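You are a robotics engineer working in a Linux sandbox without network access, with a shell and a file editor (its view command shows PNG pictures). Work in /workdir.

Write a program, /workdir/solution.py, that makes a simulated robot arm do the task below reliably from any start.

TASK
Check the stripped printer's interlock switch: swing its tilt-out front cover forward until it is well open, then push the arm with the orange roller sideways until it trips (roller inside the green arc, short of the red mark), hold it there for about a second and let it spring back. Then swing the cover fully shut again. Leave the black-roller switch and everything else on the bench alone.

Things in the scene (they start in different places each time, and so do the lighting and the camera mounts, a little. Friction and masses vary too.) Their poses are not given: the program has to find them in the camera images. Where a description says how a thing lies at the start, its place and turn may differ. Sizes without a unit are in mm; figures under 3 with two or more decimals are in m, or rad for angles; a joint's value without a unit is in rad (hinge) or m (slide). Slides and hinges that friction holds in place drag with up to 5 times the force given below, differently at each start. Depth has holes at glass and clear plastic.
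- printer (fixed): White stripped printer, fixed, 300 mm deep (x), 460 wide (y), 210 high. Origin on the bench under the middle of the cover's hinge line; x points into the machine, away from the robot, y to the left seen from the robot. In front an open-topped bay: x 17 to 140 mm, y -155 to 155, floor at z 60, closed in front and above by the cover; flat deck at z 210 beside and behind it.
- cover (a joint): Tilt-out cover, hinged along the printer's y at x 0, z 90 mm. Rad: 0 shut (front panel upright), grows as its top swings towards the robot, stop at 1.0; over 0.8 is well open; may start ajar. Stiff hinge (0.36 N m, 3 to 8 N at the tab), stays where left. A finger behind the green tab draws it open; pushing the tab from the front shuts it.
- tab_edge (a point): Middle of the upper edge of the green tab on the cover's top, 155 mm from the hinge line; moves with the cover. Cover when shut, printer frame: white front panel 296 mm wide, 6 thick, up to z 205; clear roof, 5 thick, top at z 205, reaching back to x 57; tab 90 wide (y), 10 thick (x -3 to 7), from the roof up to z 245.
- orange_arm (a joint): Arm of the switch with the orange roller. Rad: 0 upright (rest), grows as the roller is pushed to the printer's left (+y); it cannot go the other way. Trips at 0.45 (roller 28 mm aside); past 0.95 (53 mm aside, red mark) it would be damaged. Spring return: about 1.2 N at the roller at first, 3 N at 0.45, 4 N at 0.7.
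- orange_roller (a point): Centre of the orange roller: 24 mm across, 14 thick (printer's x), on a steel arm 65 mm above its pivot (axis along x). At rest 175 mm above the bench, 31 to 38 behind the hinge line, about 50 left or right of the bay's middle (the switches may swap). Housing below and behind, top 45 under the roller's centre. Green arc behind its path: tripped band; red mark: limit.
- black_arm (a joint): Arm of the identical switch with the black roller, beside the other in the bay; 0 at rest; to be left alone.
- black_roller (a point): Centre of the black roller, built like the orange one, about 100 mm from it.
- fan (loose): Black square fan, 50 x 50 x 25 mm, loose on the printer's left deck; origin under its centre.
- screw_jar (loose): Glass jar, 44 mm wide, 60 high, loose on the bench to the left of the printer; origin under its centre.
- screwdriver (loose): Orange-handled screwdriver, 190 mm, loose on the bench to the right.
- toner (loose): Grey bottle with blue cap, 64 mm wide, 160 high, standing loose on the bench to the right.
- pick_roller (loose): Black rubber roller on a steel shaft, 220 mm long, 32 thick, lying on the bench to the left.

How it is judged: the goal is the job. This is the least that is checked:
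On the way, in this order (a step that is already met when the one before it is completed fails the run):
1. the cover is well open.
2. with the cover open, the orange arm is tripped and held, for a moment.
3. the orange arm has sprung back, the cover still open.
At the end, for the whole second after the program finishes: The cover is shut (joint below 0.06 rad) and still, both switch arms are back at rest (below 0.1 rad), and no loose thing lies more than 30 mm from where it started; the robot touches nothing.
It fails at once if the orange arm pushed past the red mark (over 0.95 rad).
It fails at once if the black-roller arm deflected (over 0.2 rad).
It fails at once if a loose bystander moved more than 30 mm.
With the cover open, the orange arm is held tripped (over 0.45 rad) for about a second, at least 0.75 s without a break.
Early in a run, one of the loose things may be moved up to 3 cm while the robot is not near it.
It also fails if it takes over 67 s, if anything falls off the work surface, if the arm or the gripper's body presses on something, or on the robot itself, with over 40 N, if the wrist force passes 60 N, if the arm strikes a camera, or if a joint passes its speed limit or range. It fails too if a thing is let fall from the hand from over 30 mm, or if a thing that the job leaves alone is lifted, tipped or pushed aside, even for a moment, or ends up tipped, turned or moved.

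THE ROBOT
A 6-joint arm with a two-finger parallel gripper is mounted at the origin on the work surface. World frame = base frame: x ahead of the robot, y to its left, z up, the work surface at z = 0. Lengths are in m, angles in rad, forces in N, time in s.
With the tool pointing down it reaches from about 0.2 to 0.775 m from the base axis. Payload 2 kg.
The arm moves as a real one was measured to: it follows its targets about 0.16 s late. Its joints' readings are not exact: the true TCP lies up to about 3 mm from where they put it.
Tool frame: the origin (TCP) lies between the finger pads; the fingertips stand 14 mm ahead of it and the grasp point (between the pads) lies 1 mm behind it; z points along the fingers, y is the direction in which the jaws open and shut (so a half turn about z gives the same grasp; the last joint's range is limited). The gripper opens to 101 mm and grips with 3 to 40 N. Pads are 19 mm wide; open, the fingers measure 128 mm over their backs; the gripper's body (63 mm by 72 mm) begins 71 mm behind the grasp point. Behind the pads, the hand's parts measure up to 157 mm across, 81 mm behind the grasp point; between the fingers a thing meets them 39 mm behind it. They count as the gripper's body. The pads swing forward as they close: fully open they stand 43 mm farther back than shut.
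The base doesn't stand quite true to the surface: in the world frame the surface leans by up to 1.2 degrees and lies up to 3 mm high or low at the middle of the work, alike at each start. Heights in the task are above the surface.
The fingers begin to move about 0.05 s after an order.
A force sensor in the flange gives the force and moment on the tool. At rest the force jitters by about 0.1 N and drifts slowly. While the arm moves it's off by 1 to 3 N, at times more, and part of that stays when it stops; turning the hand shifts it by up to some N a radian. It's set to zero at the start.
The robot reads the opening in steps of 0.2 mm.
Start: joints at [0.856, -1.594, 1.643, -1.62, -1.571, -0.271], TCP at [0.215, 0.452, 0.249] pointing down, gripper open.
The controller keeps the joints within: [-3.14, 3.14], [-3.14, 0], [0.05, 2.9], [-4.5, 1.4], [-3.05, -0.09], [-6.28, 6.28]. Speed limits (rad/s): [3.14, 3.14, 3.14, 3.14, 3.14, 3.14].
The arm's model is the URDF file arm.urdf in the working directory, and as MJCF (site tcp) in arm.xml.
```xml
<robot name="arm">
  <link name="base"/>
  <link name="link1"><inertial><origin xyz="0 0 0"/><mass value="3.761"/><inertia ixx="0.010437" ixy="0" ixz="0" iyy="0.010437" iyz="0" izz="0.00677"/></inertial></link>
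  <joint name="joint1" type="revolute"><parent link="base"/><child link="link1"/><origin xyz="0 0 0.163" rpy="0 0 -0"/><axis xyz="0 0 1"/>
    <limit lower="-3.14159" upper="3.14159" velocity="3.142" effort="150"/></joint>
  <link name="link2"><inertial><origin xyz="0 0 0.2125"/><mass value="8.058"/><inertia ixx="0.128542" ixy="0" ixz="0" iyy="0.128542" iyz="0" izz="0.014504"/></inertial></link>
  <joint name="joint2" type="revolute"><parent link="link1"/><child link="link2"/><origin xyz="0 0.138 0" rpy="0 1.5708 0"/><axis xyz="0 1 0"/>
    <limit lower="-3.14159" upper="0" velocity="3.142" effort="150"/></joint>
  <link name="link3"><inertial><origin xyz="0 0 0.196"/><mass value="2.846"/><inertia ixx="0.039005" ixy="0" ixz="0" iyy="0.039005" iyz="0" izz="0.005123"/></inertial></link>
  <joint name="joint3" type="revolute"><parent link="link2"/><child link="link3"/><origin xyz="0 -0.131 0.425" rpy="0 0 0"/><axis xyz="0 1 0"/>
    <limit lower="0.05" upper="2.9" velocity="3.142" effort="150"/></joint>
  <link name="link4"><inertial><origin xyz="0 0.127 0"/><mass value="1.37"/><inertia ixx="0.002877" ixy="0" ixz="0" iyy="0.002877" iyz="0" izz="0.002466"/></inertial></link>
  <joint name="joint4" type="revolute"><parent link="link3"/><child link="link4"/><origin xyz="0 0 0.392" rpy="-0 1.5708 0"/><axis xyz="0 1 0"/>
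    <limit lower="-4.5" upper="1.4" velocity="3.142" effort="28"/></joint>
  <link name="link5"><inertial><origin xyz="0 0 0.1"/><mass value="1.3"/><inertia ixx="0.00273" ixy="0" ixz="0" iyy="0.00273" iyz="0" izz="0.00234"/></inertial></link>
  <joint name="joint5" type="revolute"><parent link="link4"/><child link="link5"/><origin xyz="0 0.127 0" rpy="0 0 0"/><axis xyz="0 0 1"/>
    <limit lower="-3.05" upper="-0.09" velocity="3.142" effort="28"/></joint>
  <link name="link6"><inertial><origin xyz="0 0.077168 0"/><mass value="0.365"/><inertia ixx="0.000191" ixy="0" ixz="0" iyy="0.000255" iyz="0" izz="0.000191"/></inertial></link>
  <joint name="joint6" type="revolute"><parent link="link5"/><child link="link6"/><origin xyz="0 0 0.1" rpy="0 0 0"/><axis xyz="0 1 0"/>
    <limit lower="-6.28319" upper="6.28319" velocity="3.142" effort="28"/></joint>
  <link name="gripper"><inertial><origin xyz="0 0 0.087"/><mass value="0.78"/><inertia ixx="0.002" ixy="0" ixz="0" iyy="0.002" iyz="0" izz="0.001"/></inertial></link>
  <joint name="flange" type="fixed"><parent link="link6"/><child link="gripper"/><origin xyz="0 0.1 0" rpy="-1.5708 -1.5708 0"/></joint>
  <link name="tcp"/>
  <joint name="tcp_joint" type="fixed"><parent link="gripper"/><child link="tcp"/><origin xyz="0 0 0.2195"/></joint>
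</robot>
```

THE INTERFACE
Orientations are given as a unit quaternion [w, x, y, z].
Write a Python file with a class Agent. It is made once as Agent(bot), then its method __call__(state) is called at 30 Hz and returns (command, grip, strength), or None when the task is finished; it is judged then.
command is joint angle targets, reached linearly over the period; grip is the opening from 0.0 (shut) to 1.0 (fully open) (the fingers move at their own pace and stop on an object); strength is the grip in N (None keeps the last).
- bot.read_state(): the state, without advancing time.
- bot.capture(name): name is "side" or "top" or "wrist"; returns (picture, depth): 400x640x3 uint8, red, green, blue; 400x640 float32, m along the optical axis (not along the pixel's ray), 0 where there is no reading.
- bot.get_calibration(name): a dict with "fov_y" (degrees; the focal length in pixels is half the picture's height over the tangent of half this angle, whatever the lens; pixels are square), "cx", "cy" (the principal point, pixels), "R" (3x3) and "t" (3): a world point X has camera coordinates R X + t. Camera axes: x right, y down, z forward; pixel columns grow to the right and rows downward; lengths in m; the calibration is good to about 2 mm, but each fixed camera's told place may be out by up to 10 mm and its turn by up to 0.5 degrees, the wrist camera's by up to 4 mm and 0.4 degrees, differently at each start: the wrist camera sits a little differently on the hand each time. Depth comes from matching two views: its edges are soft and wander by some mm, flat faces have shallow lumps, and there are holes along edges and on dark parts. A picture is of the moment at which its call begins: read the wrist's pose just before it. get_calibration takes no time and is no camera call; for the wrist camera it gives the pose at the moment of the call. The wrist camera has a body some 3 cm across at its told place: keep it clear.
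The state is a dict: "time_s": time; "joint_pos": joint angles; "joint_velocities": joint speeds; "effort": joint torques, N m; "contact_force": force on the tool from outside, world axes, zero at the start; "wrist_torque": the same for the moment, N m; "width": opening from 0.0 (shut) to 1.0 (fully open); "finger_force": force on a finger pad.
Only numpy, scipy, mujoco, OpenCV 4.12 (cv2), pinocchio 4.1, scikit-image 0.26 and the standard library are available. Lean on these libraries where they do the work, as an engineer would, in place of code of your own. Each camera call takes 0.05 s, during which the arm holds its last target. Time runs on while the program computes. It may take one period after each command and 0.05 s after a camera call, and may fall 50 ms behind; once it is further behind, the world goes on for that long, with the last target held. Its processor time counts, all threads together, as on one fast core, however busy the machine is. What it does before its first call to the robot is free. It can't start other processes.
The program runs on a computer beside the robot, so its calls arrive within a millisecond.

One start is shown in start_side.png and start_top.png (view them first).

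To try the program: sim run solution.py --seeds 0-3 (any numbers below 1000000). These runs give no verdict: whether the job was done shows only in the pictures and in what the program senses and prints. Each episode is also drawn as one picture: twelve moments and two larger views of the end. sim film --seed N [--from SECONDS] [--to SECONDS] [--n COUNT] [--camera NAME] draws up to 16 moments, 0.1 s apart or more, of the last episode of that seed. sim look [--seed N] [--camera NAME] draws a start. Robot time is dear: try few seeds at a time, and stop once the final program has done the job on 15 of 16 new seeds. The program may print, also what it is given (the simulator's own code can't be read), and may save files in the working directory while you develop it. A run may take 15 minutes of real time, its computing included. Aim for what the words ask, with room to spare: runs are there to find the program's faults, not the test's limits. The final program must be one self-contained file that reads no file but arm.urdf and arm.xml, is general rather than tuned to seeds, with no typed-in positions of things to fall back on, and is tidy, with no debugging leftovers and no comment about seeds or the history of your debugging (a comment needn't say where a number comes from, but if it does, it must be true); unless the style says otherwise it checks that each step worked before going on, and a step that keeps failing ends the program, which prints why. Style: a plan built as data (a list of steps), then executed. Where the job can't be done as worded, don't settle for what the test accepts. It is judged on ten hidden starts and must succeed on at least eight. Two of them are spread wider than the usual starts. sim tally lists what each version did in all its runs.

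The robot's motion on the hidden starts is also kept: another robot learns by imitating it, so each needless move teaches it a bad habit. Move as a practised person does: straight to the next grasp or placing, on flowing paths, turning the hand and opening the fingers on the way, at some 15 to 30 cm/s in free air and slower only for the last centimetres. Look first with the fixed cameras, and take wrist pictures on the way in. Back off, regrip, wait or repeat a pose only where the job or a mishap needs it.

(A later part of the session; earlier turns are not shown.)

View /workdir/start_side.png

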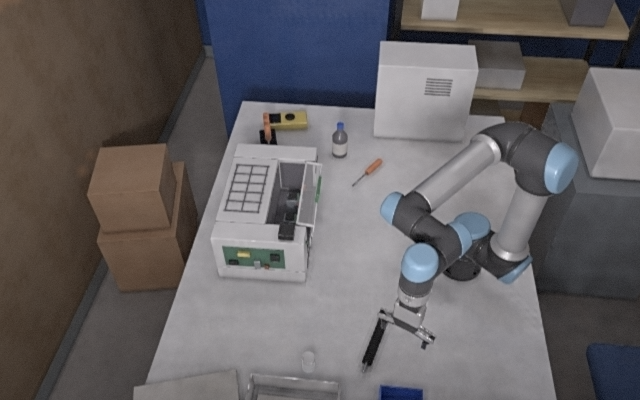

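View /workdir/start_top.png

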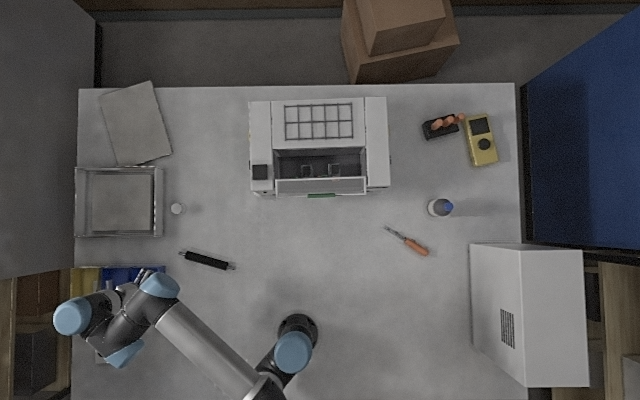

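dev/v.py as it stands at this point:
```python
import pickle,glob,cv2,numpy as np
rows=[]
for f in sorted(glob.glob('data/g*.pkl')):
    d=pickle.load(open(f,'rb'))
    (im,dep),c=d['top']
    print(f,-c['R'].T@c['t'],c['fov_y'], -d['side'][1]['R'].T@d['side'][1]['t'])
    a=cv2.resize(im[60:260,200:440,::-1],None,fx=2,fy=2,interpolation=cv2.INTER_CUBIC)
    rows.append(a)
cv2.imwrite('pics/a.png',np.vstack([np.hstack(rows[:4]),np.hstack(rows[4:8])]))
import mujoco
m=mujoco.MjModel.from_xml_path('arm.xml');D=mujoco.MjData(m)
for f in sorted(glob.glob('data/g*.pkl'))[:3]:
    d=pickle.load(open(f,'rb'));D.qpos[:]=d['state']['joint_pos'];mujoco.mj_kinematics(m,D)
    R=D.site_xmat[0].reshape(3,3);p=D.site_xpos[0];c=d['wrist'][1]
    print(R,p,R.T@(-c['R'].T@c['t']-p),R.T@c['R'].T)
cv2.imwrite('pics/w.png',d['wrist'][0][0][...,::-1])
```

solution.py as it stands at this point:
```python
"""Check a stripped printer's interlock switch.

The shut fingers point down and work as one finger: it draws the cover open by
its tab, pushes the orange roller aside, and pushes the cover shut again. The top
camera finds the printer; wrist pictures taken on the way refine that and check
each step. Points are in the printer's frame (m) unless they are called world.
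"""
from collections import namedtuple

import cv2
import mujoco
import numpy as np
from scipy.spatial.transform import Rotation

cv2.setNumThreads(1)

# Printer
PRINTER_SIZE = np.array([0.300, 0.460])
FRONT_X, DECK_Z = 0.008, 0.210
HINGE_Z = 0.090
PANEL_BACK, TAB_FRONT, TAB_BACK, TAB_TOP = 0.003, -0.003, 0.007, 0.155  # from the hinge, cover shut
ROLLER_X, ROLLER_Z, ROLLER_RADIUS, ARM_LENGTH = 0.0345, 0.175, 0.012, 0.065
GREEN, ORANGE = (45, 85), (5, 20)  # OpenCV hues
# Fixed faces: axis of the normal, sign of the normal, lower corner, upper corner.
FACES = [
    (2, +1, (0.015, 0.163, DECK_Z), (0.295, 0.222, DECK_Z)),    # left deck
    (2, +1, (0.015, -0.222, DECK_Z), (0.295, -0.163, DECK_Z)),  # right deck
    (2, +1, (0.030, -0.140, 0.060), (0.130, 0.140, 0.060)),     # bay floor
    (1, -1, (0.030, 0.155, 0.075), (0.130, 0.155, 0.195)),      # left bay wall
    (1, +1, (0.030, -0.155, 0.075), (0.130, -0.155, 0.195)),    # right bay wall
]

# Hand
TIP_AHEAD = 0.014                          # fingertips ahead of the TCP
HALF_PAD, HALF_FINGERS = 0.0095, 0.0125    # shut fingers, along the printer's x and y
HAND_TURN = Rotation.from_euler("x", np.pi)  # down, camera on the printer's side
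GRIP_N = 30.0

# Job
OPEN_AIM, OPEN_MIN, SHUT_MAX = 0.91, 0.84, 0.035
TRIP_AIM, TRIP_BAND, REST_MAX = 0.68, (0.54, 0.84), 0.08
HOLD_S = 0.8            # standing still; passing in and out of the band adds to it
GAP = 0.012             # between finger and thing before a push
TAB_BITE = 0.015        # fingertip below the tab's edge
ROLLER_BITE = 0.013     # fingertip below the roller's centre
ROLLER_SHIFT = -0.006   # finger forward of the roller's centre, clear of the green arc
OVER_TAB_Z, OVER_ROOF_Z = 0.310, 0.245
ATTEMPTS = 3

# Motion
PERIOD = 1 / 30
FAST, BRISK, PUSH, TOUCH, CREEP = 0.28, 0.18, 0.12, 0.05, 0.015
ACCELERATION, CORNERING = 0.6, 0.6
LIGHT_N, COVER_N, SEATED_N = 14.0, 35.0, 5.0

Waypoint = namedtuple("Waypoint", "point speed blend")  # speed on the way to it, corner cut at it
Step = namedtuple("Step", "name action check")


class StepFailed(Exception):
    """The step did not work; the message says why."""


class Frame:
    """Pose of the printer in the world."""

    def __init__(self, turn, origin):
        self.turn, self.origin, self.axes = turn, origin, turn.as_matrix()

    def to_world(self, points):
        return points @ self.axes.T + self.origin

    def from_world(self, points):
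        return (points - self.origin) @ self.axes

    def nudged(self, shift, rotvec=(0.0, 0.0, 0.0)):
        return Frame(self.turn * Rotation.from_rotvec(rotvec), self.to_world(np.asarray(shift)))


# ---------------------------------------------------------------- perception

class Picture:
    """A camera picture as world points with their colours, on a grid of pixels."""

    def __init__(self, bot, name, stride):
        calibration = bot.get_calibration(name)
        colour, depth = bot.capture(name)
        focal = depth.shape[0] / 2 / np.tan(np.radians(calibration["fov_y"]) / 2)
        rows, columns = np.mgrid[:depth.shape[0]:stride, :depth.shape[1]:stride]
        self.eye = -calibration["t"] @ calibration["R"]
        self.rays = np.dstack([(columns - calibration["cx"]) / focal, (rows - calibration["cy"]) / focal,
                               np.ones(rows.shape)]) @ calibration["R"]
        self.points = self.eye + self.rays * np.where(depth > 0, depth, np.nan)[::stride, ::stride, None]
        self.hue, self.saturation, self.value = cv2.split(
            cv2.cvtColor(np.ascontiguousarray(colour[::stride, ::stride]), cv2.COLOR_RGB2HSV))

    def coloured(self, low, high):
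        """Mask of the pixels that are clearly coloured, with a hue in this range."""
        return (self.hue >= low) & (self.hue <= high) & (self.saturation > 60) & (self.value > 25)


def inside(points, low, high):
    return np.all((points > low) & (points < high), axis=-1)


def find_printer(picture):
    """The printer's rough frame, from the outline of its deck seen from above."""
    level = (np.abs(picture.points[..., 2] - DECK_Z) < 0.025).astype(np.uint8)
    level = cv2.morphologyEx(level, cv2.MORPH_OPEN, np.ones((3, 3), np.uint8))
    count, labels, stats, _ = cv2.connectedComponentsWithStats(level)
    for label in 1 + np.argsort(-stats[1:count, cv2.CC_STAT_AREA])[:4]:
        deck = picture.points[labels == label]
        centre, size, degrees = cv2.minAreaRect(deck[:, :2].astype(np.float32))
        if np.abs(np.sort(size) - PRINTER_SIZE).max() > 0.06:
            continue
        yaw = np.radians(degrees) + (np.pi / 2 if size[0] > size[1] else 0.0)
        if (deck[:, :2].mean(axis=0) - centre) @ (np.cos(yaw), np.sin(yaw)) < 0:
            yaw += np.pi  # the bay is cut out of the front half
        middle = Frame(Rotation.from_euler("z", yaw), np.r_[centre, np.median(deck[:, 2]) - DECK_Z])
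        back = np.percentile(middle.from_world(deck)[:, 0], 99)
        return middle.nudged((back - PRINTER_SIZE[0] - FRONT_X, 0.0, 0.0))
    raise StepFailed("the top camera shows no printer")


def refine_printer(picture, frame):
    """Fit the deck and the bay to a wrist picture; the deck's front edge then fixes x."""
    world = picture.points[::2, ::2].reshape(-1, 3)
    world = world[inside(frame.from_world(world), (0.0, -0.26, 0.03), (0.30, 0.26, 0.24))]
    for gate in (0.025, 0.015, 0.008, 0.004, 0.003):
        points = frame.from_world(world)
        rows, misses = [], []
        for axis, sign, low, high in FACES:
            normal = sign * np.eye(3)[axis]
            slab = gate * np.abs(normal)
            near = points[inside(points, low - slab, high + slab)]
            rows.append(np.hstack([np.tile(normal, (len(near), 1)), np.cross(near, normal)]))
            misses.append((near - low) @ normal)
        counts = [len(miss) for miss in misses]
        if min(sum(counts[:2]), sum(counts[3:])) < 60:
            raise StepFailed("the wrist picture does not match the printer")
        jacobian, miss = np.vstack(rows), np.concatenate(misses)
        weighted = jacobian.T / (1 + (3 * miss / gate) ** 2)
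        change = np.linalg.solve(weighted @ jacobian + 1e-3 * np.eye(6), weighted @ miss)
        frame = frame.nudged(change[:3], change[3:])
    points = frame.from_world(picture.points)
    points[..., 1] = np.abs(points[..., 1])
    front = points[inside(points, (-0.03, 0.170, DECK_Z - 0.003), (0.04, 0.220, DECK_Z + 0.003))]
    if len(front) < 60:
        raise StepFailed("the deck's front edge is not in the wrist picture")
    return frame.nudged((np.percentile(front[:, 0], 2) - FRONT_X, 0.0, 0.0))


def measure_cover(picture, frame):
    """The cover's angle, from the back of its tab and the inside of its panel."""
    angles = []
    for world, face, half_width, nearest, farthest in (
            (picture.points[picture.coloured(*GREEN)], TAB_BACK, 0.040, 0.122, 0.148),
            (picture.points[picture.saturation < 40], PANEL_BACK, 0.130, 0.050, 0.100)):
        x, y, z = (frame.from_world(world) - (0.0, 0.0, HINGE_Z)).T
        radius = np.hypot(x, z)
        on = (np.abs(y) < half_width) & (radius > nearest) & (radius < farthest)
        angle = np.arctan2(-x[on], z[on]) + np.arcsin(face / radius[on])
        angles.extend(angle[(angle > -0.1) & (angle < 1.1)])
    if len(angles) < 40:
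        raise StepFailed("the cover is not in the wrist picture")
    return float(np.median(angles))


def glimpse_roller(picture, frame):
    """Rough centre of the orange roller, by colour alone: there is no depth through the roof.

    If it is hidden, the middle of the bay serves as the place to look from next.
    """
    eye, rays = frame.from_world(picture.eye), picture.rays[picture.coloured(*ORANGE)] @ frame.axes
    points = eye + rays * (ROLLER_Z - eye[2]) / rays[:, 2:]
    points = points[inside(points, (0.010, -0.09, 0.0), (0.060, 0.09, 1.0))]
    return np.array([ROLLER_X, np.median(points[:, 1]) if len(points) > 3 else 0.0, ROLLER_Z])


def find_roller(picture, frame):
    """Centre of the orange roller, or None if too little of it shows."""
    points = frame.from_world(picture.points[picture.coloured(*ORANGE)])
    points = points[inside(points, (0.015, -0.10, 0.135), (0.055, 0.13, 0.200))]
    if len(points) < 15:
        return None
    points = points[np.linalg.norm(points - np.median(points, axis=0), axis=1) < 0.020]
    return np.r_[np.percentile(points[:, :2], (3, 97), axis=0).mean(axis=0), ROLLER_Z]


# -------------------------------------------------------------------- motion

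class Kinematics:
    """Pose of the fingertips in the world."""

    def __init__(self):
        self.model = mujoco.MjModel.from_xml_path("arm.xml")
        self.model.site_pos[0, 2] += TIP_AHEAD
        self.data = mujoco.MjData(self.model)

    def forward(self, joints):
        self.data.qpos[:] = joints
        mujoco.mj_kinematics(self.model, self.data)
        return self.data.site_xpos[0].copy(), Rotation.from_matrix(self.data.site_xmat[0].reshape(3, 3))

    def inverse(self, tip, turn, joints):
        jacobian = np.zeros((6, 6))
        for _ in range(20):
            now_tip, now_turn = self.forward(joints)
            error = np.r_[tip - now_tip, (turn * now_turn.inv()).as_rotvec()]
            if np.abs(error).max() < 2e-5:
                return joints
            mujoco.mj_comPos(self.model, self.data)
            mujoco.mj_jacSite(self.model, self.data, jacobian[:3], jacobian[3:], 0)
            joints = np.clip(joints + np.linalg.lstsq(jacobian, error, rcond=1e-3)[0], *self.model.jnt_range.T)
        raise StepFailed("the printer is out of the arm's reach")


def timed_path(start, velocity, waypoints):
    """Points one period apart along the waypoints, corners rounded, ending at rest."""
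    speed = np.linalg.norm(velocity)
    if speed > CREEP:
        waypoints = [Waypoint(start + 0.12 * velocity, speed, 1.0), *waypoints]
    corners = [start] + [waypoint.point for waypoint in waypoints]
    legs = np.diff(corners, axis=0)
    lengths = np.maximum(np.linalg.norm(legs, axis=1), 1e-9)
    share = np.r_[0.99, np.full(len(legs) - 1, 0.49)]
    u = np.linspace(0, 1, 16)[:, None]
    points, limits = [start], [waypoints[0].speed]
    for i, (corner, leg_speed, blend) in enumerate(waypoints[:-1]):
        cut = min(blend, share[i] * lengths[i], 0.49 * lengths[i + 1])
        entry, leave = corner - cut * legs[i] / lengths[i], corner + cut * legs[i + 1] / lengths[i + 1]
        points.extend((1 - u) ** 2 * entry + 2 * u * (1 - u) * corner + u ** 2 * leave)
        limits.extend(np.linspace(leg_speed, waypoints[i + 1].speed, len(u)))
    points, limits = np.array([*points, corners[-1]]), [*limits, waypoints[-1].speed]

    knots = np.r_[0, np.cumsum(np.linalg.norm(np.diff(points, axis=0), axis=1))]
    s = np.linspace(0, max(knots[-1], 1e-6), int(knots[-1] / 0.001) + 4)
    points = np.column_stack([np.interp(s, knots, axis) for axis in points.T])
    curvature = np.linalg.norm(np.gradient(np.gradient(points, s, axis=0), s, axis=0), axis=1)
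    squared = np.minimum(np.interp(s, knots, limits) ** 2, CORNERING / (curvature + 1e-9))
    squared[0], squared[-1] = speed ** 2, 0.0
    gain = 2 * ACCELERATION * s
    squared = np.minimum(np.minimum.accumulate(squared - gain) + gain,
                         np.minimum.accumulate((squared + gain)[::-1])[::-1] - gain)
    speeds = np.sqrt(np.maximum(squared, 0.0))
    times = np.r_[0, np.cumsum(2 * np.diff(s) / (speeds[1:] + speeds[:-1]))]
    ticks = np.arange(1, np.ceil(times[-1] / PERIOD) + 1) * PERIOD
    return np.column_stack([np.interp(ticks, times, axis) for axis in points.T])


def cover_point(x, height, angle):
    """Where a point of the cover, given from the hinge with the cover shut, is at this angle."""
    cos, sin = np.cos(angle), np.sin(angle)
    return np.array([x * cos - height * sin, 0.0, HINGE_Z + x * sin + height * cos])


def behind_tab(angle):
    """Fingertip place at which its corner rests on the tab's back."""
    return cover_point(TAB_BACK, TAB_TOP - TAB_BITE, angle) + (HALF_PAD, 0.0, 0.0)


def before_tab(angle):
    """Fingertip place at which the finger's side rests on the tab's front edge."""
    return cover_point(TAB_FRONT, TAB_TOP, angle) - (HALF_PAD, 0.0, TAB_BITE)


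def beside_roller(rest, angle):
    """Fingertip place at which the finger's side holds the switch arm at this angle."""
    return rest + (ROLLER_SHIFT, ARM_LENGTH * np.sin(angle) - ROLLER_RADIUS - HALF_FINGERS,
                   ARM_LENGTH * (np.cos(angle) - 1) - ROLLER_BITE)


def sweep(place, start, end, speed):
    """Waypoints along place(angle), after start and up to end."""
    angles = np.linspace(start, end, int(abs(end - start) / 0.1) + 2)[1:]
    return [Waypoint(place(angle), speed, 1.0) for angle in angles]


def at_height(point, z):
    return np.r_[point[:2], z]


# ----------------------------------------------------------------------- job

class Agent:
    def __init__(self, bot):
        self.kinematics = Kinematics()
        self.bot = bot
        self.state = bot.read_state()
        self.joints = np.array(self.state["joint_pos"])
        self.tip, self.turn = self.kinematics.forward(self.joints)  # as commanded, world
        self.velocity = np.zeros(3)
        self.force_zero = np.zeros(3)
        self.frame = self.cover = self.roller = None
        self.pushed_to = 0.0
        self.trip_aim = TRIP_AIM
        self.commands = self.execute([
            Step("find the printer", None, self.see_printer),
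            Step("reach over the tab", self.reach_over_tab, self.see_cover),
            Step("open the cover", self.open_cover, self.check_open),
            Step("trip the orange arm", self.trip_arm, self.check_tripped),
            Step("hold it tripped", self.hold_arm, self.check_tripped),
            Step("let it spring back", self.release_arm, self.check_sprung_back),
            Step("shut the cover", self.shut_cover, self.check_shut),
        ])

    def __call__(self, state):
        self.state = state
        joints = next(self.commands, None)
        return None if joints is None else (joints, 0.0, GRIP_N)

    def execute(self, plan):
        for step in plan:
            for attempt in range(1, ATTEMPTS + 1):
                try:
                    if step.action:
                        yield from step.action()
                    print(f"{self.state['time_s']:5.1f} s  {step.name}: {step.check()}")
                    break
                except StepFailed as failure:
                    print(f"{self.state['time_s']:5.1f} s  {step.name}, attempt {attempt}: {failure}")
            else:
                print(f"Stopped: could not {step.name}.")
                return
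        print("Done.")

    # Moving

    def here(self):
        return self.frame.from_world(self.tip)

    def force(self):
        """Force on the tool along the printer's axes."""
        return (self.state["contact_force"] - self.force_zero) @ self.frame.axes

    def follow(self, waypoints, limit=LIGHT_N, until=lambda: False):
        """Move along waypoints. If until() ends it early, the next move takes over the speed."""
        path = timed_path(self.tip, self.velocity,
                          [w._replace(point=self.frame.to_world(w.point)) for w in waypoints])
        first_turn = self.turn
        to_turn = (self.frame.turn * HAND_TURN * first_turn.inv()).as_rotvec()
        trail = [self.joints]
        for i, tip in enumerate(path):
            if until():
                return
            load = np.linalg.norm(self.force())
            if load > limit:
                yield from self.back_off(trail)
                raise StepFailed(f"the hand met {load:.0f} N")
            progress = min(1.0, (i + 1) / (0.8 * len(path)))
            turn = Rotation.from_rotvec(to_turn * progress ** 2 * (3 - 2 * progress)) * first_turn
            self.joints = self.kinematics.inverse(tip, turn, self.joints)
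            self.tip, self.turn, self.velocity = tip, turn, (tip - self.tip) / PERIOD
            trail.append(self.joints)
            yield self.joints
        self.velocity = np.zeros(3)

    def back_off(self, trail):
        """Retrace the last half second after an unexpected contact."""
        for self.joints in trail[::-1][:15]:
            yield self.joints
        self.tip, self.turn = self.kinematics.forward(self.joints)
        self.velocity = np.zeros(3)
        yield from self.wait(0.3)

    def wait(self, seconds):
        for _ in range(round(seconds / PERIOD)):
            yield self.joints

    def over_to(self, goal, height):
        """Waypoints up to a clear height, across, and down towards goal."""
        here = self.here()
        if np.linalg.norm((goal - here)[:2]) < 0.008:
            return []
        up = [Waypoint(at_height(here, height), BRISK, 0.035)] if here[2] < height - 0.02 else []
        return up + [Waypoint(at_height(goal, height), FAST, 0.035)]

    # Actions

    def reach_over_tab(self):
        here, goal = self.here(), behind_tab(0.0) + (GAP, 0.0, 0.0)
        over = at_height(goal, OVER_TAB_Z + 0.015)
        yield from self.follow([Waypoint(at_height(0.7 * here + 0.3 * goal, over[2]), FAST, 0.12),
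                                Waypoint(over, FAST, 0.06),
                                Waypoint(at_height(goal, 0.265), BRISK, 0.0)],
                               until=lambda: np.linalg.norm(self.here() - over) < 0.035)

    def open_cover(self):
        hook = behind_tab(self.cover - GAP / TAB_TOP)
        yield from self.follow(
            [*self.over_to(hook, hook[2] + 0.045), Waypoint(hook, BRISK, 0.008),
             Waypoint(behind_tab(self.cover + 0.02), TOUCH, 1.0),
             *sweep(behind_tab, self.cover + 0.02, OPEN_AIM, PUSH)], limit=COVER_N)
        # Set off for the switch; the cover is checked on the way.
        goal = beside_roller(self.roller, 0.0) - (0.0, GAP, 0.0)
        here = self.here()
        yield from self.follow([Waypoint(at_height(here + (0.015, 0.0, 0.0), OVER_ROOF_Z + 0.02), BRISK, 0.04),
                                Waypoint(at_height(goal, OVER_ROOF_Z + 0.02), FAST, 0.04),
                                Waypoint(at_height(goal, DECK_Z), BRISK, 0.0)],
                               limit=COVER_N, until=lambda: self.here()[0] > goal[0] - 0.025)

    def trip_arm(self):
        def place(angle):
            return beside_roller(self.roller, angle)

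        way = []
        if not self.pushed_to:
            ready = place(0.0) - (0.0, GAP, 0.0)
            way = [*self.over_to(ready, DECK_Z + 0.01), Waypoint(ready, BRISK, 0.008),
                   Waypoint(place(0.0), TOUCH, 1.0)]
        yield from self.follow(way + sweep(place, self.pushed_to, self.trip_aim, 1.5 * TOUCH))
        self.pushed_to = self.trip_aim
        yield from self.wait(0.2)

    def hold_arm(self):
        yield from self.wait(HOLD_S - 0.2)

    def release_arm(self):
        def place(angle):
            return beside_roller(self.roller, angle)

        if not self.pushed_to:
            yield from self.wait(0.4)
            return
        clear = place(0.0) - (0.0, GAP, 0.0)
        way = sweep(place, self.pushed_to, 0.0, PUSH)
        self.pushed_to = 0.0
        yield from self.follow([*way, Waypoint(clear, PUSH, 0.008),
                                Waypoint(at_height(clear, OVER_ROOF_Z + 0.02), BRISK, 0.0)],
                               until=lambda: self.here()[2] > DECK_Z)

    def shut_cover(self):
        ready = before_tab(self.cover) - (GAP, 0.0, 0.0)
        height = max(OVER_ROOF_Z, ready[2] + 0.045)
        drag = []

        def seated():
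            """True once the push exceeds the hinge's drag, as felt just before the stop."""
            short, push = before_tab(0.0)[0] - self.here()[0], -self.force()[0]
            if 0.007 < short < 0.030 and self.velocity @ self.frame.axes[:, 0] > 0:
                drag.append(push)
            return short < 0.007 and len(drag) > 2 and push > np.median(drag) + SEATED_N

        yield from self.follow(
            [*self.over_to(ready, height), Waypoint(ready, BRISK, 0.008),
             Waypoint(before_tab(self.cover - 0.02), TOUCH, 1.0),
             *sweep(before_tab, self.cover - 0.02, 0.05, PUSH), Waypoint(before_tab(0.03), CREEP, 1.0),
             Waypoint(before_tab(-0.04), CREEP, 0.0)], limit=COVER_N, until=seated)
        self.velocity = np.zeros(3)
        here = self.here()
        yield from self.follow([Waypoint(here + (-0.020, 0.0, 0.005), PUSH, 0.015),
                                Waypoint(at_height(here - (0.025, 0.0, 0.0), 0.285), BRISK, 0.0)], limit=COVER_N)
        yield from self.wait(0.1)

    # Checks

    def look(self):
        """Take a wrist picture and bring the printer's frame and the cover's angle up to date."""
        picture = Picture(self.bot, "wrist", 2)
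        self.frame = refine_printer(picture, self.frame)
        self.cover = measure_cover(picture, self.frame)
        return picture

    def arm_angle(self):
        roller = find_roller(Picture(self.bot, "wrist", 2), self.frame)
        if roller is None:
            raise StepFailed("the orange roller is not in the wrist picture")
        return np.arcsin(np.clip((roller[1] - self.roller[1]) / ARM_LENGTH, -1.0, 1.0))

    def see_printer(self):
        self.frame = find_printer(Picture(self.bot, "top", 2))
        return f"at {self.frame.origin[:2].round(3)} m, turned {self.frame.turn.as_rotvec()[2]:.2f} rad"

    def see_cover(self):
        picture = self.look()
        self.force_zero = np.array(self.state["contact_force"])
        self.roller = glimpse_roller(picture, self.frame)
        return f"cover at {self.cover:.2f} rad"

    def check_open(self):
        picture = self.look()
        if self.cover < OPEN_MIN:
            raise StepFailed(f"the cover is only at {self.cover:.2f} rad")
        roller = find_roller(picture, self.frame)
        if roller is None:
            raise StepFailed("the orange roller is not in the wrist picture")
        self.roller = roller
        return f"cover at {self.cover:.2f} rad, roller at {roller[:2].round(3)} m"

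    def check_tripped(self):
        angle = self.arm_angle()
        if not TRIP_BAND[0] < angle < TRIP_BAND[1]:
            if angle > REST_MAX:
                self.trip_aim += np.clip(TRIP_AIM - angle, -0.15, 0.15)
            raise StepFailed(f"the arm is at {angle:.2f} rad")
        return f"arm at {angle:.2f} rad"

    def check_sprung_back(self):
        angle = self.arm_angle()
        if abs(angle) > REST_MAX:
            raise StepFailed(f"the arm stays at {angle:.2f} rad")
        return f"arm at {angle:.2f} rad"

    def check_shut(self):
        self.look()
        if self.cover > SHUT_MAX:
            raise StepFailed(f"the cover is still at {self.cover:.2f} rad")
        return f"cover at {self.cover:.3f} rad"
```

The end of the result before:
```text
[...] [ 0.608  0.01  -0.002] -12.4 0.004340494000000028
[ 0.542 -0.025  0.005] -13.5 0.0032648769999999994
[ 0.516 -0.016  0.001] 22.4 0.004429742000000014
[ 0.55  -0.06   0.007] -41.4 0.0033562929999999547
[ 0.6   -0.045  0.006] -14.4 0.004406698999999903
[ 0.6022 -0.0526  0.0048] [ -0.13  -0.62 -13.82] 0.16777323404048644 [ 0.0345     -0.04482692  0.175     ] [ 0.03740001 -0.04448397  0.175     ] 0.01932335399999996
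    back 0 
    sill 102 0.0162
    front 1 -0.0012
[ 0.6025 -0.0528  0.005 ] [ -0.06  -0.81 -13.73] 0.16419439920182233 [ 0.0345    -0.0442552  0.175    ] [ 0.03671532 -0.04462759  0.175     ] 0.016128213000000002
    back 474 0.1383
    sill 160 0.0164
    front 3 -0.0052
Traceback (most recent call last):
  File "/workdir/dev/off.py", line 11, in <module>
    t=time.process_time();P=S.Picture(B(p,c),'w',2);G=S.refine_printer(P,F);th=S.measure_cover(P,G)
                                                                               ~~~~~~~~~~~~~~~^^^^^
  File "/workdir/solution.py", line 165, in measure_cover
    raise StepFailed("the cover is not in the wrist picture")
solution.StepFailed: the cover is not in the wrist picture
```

```bash
cd /workdir; sed -i 's/FRONT_X, DECK_Z = 0.008/FRONT_X, DECK_Z = 0.009/' solution.py
cat > dev/tail.py <<'E'

import pickle,os
_A=Agent
class _B:
    def __init__(s,b,L): s.b,s.L=b,L
    def read_state(s): return s.b.read_state()
    def get_calibration(s,n): s.c=s.b.get_calibration(n);return s.c
    def capture(s,n):
        p=s.b.capture(n);s.L.append((n,p,s.c));return p
class Agent(_A):
    def __init__(s,bot):
        s.P=[];s.T=[];super().__init__(_B(bot,s.P))
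    def __call__(s,st):
        r=super().__call__(st)
        s.T.append((st,s.tip.copy(),s.joints.copy(),len(s.P)))
        if r is None:
            n='/workdir/data/r_%d_%d.pkl'%(s.frame.origin[0]*1e3,s.frame.origin[1]*1e3);print(n)
            pickle.dump(dict(P=s.P,T=s.T,R=s.frame.axes,o=s.frame.origin,roller=s.roller),open(n,'wb'))
        return r
E
cat > dev/show.py <<'E'
import sys,pickle,cv2,numpy as np
sys.path.insert(0,'.');import solution as S
d=pickle.load(open(sys.argv[1],'rb'));K=S.Kinematics()
a=[p[0][...,::-1] for n,p,c in d['P'] if n=='wrist'][:9]
while len(a)%3:a.append(a[0]*0)
cv2.imwrite('pics/a.png',np.vstack([np.hstack(a[i:i+3]) for i in range(0,len(a),3)]))
last=None
for i,(st,tip,q,n) in enumerate(d['T']):
    p=(K.forward(st['joint_pos'])[0]-d['o'])@d['R'];c=(tip-d['o'])@d['R']
    v=0 if last is None else np.linalg.norm(p-last[0])/(st['time_s']-last[1]);last=p,st['time_s']
    if i%int(sys.argv[2])==0:print('%.2f'%st['time_s'],n,(c*1e3).round().astype(int),(p*1e3).round(1),'v%.0f'%(v*1e3),(st['contact_force']@d['R']).round(1))
E
cat solution.py dev/tail.py > dev/run.py; sim run dev/run.py --seeds 0-0; python dev/show.py $(ls -t data/r_*|head -1) 3
```

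View /workdir/pics/a.png

```text
seed 0: ran (17.58 s)
  peaks (forces smoothed over 0.04 s; joint_speed as a share of its limit): {'wrist_N': 45.7, 'joint_speed': 0.22}
  printed:
      0.0 s  find the printer: at [ 0.599 -0.044] m, turned -0.25 rad
      2.8 s  reach over the tab: cover at 0.15 rad
      6.1 s  open the cover: cover at 0.89 rad, roller at [ 0.037 -0.045] m
      8.1 s  trip the orange arm: arm at 0.60 rad
      8.7 s  hold it tripped: arm at 0.60 rad
      9.8 s  let it spring back: arm at -0.01 rad
     13.0 s  shut the cover, attempt 1: the hand met 37 N
     16.2 s  shut the cover: cover at -0.057 rad
    Done.
    /workdir/data/r_596_-53.pkl
seed 0 drawn, picture: /workdir/pics/film_10_0.png
1 run
0.00 1 [-473  414  245] [-472.9  414.   244.7] v0 [0. 0. 0.]
0.15 1 [-469  411  247] [-472.8  413.9  244.8] v4 [-0.2  0.2 -0.1]
0.25 1 [-461  405  252] [-471.3  412.7  245.6] v33 [-0.6  0.2 -0.5]
0.35 1 [-449  395  259] [-466.6  409.   248.4] v84 [-0.8  1.3  0. ]
0.45 1 [-433  382  269] [-457.9  402.2  253.5] v141 [-0.3  0.5 -0.1]
0.55 1 [-413  367  280] [-444.9  392.2  261.2] v201 [-0.5  0.8 -1.4]
0.65 1 [-395  353  291] [-428.   379.1  271.2] v251 [-0.1  1.2 -0.1]
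0.75 1 [-379  340  299] [-409.7  364.9  282. ] v252 [ 0.2 -0.6  0.5]
0.85 1 [-363  327  307] [-392.7  351.5  291.6] v232 [ 1.9 -0.6 -0. ]
0.95 1 [-346  314  314] [-376.1  338.3  300.2] v229 [ 1.4 -0.8 -0.5]
1.05 1 [-330  301  319] [-359.5  325.1  307.8] v224 [ 2.2 -0.1 -0.2]
1.15 1 [-313  287  324] [-343.1  312.1  314.3] v219 [ 3.1 -0.2 -0.3]
1.25 1 [-296  274  328] [-326.4  298.9  319.9] v220 [ 3.1 -0.7  0.1]
1.35 1 [-279  261  331] [-309.8  285.7  324.5] v217 [ 3.3 -0.4 -1.1]
1.45 1 [-262  247  333] [-292.9  272.2  328.2] v220 [ 4.4 -1.8 -0.3]
1.55 1 [-245  233  334] [-276.1  258.9  331. ] v216 [ 4.6 -0.8 -0.2]
1.65 1 [-225  218  334] [-258.9  245.2  332.9] v224 [ 5.5 -0.6  0.1]
1.75 1 [-204  201  334] [-240.7  230.7  333.8] v238 [ 5.4 -1.2 -0.8]
1.85 1 [-182  183  333] [-220.7  214.9  333.9] v263 [ 6.7 -2.4 -0.7]
1.95 1 [-160  166  332] [-199.5  198.   333.5] v275 [ 7.6 -2.4 -0.8]
2.05 1 [-138  148  332] [-177.8  180.7  333. ] v278 [ 8.  -3.3 -0.3]
2.15 1 [-116  131  331] [-156.   163.3  332.4] v279 [ 6.5 -3.4 -0.7]
2.25 1 [-94 113 331] [-134.2  145.8  331.8] v280 [ 7.6 -4.4  0.3]
2.35 1 [-73  96 330] [-112.3  128.3  331.3] v280 [ 7.8 -5.  -0.8]
2.45 1 [-51  78 329] [-90.4 110.9 330.7] v280 [ 7.5 -4.5 -0.6]
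2.55 1 [-29  61 329] [-68.6  93.3 330.2] v280 [ 8.  -5.6 -0.5]
2.65 1 [ -8  44 328] [-46.7  75.9 329.6] v280 [ 8.3 -5.8 -0.5]
2.75 1 [  8  31 328] [-25.2  58.6 329. ] v271 [ 8.5 -5.7 -1. ]
2.90 2 [ 19  22 327] [  1.5  37.  328.1] v210 [10.1 -7.6 -0.2]
3.00 2 [ 24  16 321] [ 11.5  28.6 327.3] v119 [ 8.4 -7.4 -0.1]
3.10 2 [ 24  12 312] [ 18.9  21.6 324.7] v97 [ 8.9 -6.   0.2]
3.20 2 [ 19   9 298] [ 22.4  16.  318.7] v92 [ 8.6 -7.   0.3]
3.30 2 [ 15   5 277] [ 21.9  11.8 308.2] v128 [ 8.7 -6.7 -0. ]
3.40 2 [ 13   4 257] [ 18.5   8.2 292.6] v182 [ 7.8 -7.   0.8]
3.50 2 [ 13   4 242] [ 15.3   5.7 273.3] v199 [ 8.4 -6.1 -0.8]
3.60 2 [ 12   4 234] [ 13.6   4.6 255.5] v166 [ 7.8 -6.9 -1.6]
3.70 2 [  7   4 230] [ 12.6   4.3 242.4] v114 [ 8.5 -6.6 -0.7]
3.80 2 [  1   4 230] [ 10.    4.3 234.7] v70 [ 8.8 -6.8 -0.5]
3.90 2 [ -9   5 229] [  5.4   4.4 231.4] v56 [ 9.  -6.8 -0.8]
4.00 2 [-20   5 226] [ -0.7   4.5 230.4] v78 [14.7 -5.6  3.6]
4.10 2 [-32   5 223] [-10.4   4.8 228.7] v107 [15.3 -6.2  3.1]
4.20 2 [-43   6 218] [-21.5   5.1 225.9] v117 [15.5 -5.8  2.1]
4.30 2 [-54   6 213] [-32.8   5.5 222.2] v120 [16.1 -5.5 -0.3]
4.40 2 [-64   6 206] [-43.7   5.8 217.5] v119 [15.8 -5.3 -1.2]
4.50 2 [-73   6 199] [-54.3   6.1 211.9] v119 [16.8 -5.5 -1. ]
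4.60 2 [-82   7 191] [-64.3   6.3 205.5] v119 [17.  -4.9 -0.5]
4.70 2 [-89   7 185] [-73.7   6.6 198.3] v118 [16.7 -5.4  0.2]
4.80 2 [-91   7 183] [-81.9   6.8 191.1] v101 [16.2 -5.4 -0.5]
4.90 2 [-91   7 184] [-87.    7.  186.2] v55 [16.3 -5.5  0.2]
5.00 2 [-89   7 191] [-89.    7.  184.7] v11 [15.8 -6.   0.3]
5.10 2 [-87   7 204] [-89.9   6.9 186.9] v37 [ 7.6 -6.6 -1.5]
5.20 2 [-84   7 221] [-88.7   6.9 194.8] v100 [ 8.1 -7.  -1.6]
5.30 2 [-80   6 237] [-86.1   6.8 208.2] v151 [ 8.9 -6.2 -1.4]
5.40 2 [-76   4 248] [-82.8   6.5 223.8] v159 [ 7.7 -6.1 -1.1]
5.50 2 [-69   0 256] [-78.9   5.5 237.5] v134 [ 7.8 -6.7 -0.4]
5.60 2 [-61  -5 262] [-73.8   3.  248.5] v119 [ 7.7 -6.1  0.1]
5.70 2 [-51 -13 265] [-67.1  -1.2 256.7] v115 [ 8.  -6.4 -0.1]
5.80 2 [-40 -21 266] [-58.6  -7.1 262.2] v120 [ 8.1 -6.1 -0.1]
5.90 2 [-24 -34 266] [-48.7 -14.5 264.8] v133 [ 7.9 -7.1  0.5]
6.00 2 [ -6 -48 266] [-36.1 -24.3 265.8] v176 [ 8.4 -5.1  0.1]
6.10 2 [  9 -60 266] [-19.9 -36.9 266.1] v214 [ 8.2 -5.5  0.2]
6.25 3 [ 19 -68 263] [  1.8 -54.3 265.6] v138 [ 8.  -6.7 -0.2]
6.35 3 [ 25 -73 256] [ 11.2 -61.7 264.7] v119 [ 8.3 -6.4  0.7]
6.45 3 [ 30 -77 243] [ 19.5 -68.4 260.6] v113 [ 8.2 -6.2  0.3]
6.55 3 [ 33 -80 224] [ 25.5 -73.4 252. ] v124 [ 7.8 -7.1  0.4]
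6.65 3 [ 34 -81 203] [ 30.  -77.1 238.2] v166 [ 9.  -6.6  0.4]
6.75 3 [ 34 -81 185] [ 32.8 -79.6 219.5] v196 [ 8.6 -6.7  0.3]
6.85 3 [ 34 -81 172] [ 33.9 -80.7 200.4] v186 [ 9.2 -6.4  0.3]
6.95 3 [ 34 -80 165] [ 33.9 -80.9 183.9] v152 [ 8.  -6.7 -0.1]
7.05 3 [ 34 -75 163] [ 33.7 -80.6 172.3] v99 [ 8.4 -7.2 -0.2]
7.15 3 [ 34 -70 163] [ 33.7 -78.1 165.9] v57 [ 8.3 -6.6 -0. ]
7.25 3 [ 34 -63 162] [ 33.9 -73.7 163.7] v49 [ 8.3 -6.8 -1.1]
7.35 3 [ 34 -55 161] [ 34.1 -68.  162.9] v62 [ 8.8 -6.8  0.1]
7.45 3 [ 35 -48 159] [ 34.4 -61.4 162.3] v69 [ 8.4 -8.5  1.3]
7.55 3 [ 35 -41 157] [ 34.7 -54.3 161. ] v73 [ 8.5 -8.2  1.8]
7.65 3 [ 35 -34 153] [ 34.9 -47.3 158.9] v74 [ 8.2 -9.2  2. ]
7.75 3 [ 35 -29 149] [ 35.1 -40.5 156. ] v73 [ 8.  -9.   2.3]
7.85 3 [ 35 -28 149] [ 35.2 -34.3 152.6] v65 [ 8.8 -9.   2.5]
7.95 3 [ 35 -28 149] [ 35.2 -30.4 150.1] v34 [ 8.4 -9.1  2.3]
8.05 3 [ 35 -28 149] [ 35.3 -29.  149.2] v11 [ 8.4 -9.1  2.4]
8.20 4 [ 35 -28 149] [ 35.3 -28.6 148.9] v2 [ 8.4 -9.4  2.6]
8.30 4 [ 35 -28 149] [ 35.3 -28.5 148.9] v1 [ 8.3 -9.4  2.6]
8.40 4 [ 35 -28 149] [ 35.3 -28.5 148.8] v1 [ 8.2 -9.6  2.8]
8.50 4 [ 35 -28 149] [ 35.3 -28.5 148.8] v1 [ 8.3 -9.3  2.8]
8.60 4 [ 35 -28 149] [ 35.3 -28.5 148.9] v1 [ 8.1 -9.5  3. ]
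8.70 4 [ 35 -28 149] [ 35.3 -28.5 148.9] v0 [ 8.2 -9.4  2.8]
8.85 5 [ 35 -30 150] [ 35.3 -28.5 148.9] v2 [ 8.2 -9.4  2.6]
8.95 5 [ 35 -38 155] [ 35.2 -29.5 149.4] v18 [  8.1 -10.2   0.6]
9.05 5 [ 35 -49 160] [ 35.  -33.8 151.7] v65 [  9.7 -11.6  -5.5]
9.15 5 [ 34 -61 162] [ 34.6 -41.7 155.7] v99 [ 8.5 -9.1 -3.4]
9.25 5 [ 34 -72 163] [ 34.5 -51.9 159.5] v112 [ 8.2 -8.2 -1.8]
9.35 5 [ 34 -79 164] [ 34.3 -63.1 161.7] v113 [ 9.  -7.3 -1.5]
9.45 5 [ 34 -81 170] [ 34.  -72.6 162.9] v84 [ 8.3 -6.7 -0.3]
9.55 5 [ 34 -81 182] [ 33.7 -78.1 165.9] v59 [ 8.3 -6.8 -1. ]
9.65 5 [ 34 -81 199] [ 33.7 -80.2 173.5] v95 [ 8.7 -7.4 -0.8]
9.75 6 [ 34 -81 217] [ 34.  -80.8 186.4] v145 [ 8.3 -7.1 -0.9]
9.90 6 [ 35 -81 233] [ 34.5 -81.2 207.4] v117 [ 7.7 -6.3 -0.9]
10.00 6 [ 35 -81 242] [ 34.7 -81.2 220.8] v138 [ 8.1 -6.1 -0.9]
10.10 6 [ 31 -79 246] [ 34.8 -81.2 233.2] v111 [ 8.9 -6.3  0.6]
10.20 6 [ 22 -75 246] [ 33.3 -80.5 241. ] v67 [ 8.5 -6.8 -0.4]
10.30 6 [  8 -68 246] [ 28.2 -78.  244.3] v77 [ 9.4 -7.1  0.3]
10.40 6 [-11 -58 247] [ 18.3 -73.  245.5] v130 [ 8.9 -6.4 -0.1]
10.50 6 [-36 -46 247] [  3.3 -65.4 246.1] v189 [ 9.3 -7.1  0.4]
10.60 6 [-61 -33 247] [-16.9 -55.1 246.8] v243 [ 9.6 -7.1  0.1]
10.70 6 [-84 -22 248] [-40.2 -43.2 247.4] v269 [ 9.6 -6.9  0.9]
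10.80 6 [-101  -13  248] [-64.1 -31.1 247.9] v263 [ 7.8 -7.5 -0.1]
10.90 6 [-114   -6  248] [-85.2 -20.5 248.3] v222 [ 8.8 -6.5 -0.6]
11.00 6 [-124   -1  244] [-102.   -12.1  248.2] v170 [ 8.4 -6.4 -0.7]
11.10 6 [-132    3  237] [-114.8   -5.7  246.6] v134 [ 8.3 -7.3 -0.3]
11.20 6 [-136    5  228] [-124.6   -0.8  242.3] v112 [ 7.6 -6.  -0.3]
11.30 6 [-138    6  215] [-131.4    2.6  235. ] v106 [ 7.8 -6.8  0.6]
11.40 6 [-138    6  198] [-135.5    4.6  224.8] v117 [ 8.2 -6.7  0.3]
11.50 6 [-139    6  184] [-137.2    5.5  211.3] v149 [ 8.1 -6.5 -0.9]
11.60 6 [-138    6  177] [-138.     5.8  196.3] v145 [ 7.8 -6.7 -0.1]
11.70 6 [-133    6  174] [-138.2    5.9  184.4] v104 [ 8.2 -6.8 -0.7]
11.80 6 [-127    6  176] [-136.1    5.9  177.9] v57 [ 8.3 -6.2 -0.5]
11.90 6 [-120    5  181] [-131.7    5.8  176. ] v51 [ 8.7 -6.6 -0.8]
12.00 6 [-111    5  190] [-125.6    5.6  177.9] v76 [ 8.2 -6.9 -1.3]
12.10 6 [-102    5  198] [-119.3    5.4  183.3] v83 [-10.   -6.5   3.9]
12.20 6 [-96   5 203] [-111.8    5.2  190.9] v114 [-22.8  -6.3  19.4]
12.30 6 [-96   5 203] [-103.9    4.9  198.3] v94 [-27.7  -5.3  30.1]
12.40 6 [-96   5 203] [-103.2    4.8  198.8] v26 [-9.9 -5.8 18.2]
12.50 6 [-96   5 203] [-107.7    5.   193. ] v97 [ 9.  -5.9  0.1]
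12.60 6 [-96   5 203] [-115.6    5.2  185.3] v112 [ 8.9 -5.9  0.1]
12.70 6 [-133    6  174] [-123.4    5.5  179. ] v91 [ 8.5 -6.7 -0.5]
12.80 6 [-133    6  174] [-129.5    5.7  176. ] v53 [ 8.2 -6.  -0.4]
12.90 6 [-133    6  174] [-132.     5.8  175. ] v16 [ 8.5 -6.5 -0.1]
13.00 6 [-134    6  174] [-132.8    5.8  174.6] v5 [ 8.8 -6.8 -0.1]
13.10 6 [-135    6  174] [-133.2    5.8  174.4] v6 [ 9.  -6.5 -0.3]
13.20 6 [-131    6  175] [-134.3    5.9  174.2] v12 [ 8.4 -6.5  0.1]
13.30 6 [-125    6  177] [-133.3    5.9  174.4] v22 [ 8.3 -7.  -0.8]
13.40 6 [-116    5  185] [-129.1    5.7  175.6] v54 [ 7.5 -6.4 -0.6]
13.50 6 [-108    5  193] [-122.6    5.5  179.7] v89 [ 7.7 -6.1 -0.7]
13.60 6 [-98   5 201] [-114.7    5.2  186.7] v112 [ 8.1 -6.5 -0.8]
13.70 6 [-89   4 207] [-106.     4.9  194.3] v117 [ 8.2 -6.6 -0.6]
13.80 6 [-78   4 213] [-97.6   4.6 201. ] v109 [-1.8 -7.1  0.3]
13.90 6 [-67   4 219] [-87.9   4.3 207.9] v121 [-6.2 -6.5  6.7]
14.00 6 [-56   3 223] [-77.4   4.  214.2] v123 [-7.2 -5.4 12.6]
14.10 6 [-45   3 226] [-66.4   3.7 219.7] v123 [-7.6 -5.7 16.3]
14.20 6 [-33   3 229] [-55.    3.3 224. ] v121 [-3.9 -5.6 11.3]
14.30 6 [-21   2 231] [-43.4   2.9 227.3] v121 [-2.  -5.5  9.8]
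14.40 6 [-14   2 231] [-31.7   2.6 229.7] v118 [ 0.3 -6.5  8.2]
14.50 6 [-12   2 232] [-21.6   2.2 231. ] v89 [ 0.8 -5.1  7.9]
14.60 6 [-10   2 232] [-15.5   2.  231.6] v48 [ 1.3 -5.6  6.8]
14.70 6 [ -9   2 232] [-12.4   1.9 231.9] v26 [ 1.3 -5.8  7.2]
14.80 6 [ -7   2 232] [-10.4   1.9 231.9] v17 [ 1.3 -6.   6.4]
14.90 6 [ -6   2 232] [ -8.8   1.8 232. ] v16 [ 1.3 -6.3  6.3]
15.00 6 [ -4   2 232] [ -7.3   1.8 232. ] v15 [ 1.2 -6.1  6.1]
15.10 6 [ -3   2 232] [ -5.8   1.7 232. ] v15 [ 1.4 -5.7  6.6]
15.20 6 [ -1   1 232] [ -4.2   1.7 232. ] v15 [ 1.3 -6.4  6.5]
15.30 6 [  0   1 232] [ -2.8   1.6 232. ] v14 [-2.  -6.2  8.3]
15.40 6 [ -1   2 232] [ -2.5   1.6 232. ] v3 [-11.8  -6.4  13.1]
15.50 6 [ -8   2 234] [ -2.5   1.6 232.1] v3 [-7.9 -6.7  8.9]
15.60 6 [-17   2 240] [ -4.2   1.6 232.7] v35 [ 9.4 -7.1 -0.4]
15.70 6 [-21   2 250] [-10.7   1.8 235.8] v84 [ 8.6 -6.1 -0.4]
15.80 6 [-23   2 266] [-16.9   2.  242.8] v100 [ 8.  -6.1 -1.2]
15.90 6 [-24   2 279] [-20.4   2.  254.2] v132 [ 8.5 -6.2 -1.1]
16.00 6 [-24   2 286] [-22.2   2.  267.8] v133 [ 8.2 -6.5  0.5]
16.10 6 [-24   2 287] [-23.3   2.  278.5] v92 [ 8.7 -6.3  0.2]
16.20 6 [-24   2 287] [-23.9   2.  284.3] v41 [ 8.5 -6.8 -0.3]
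```

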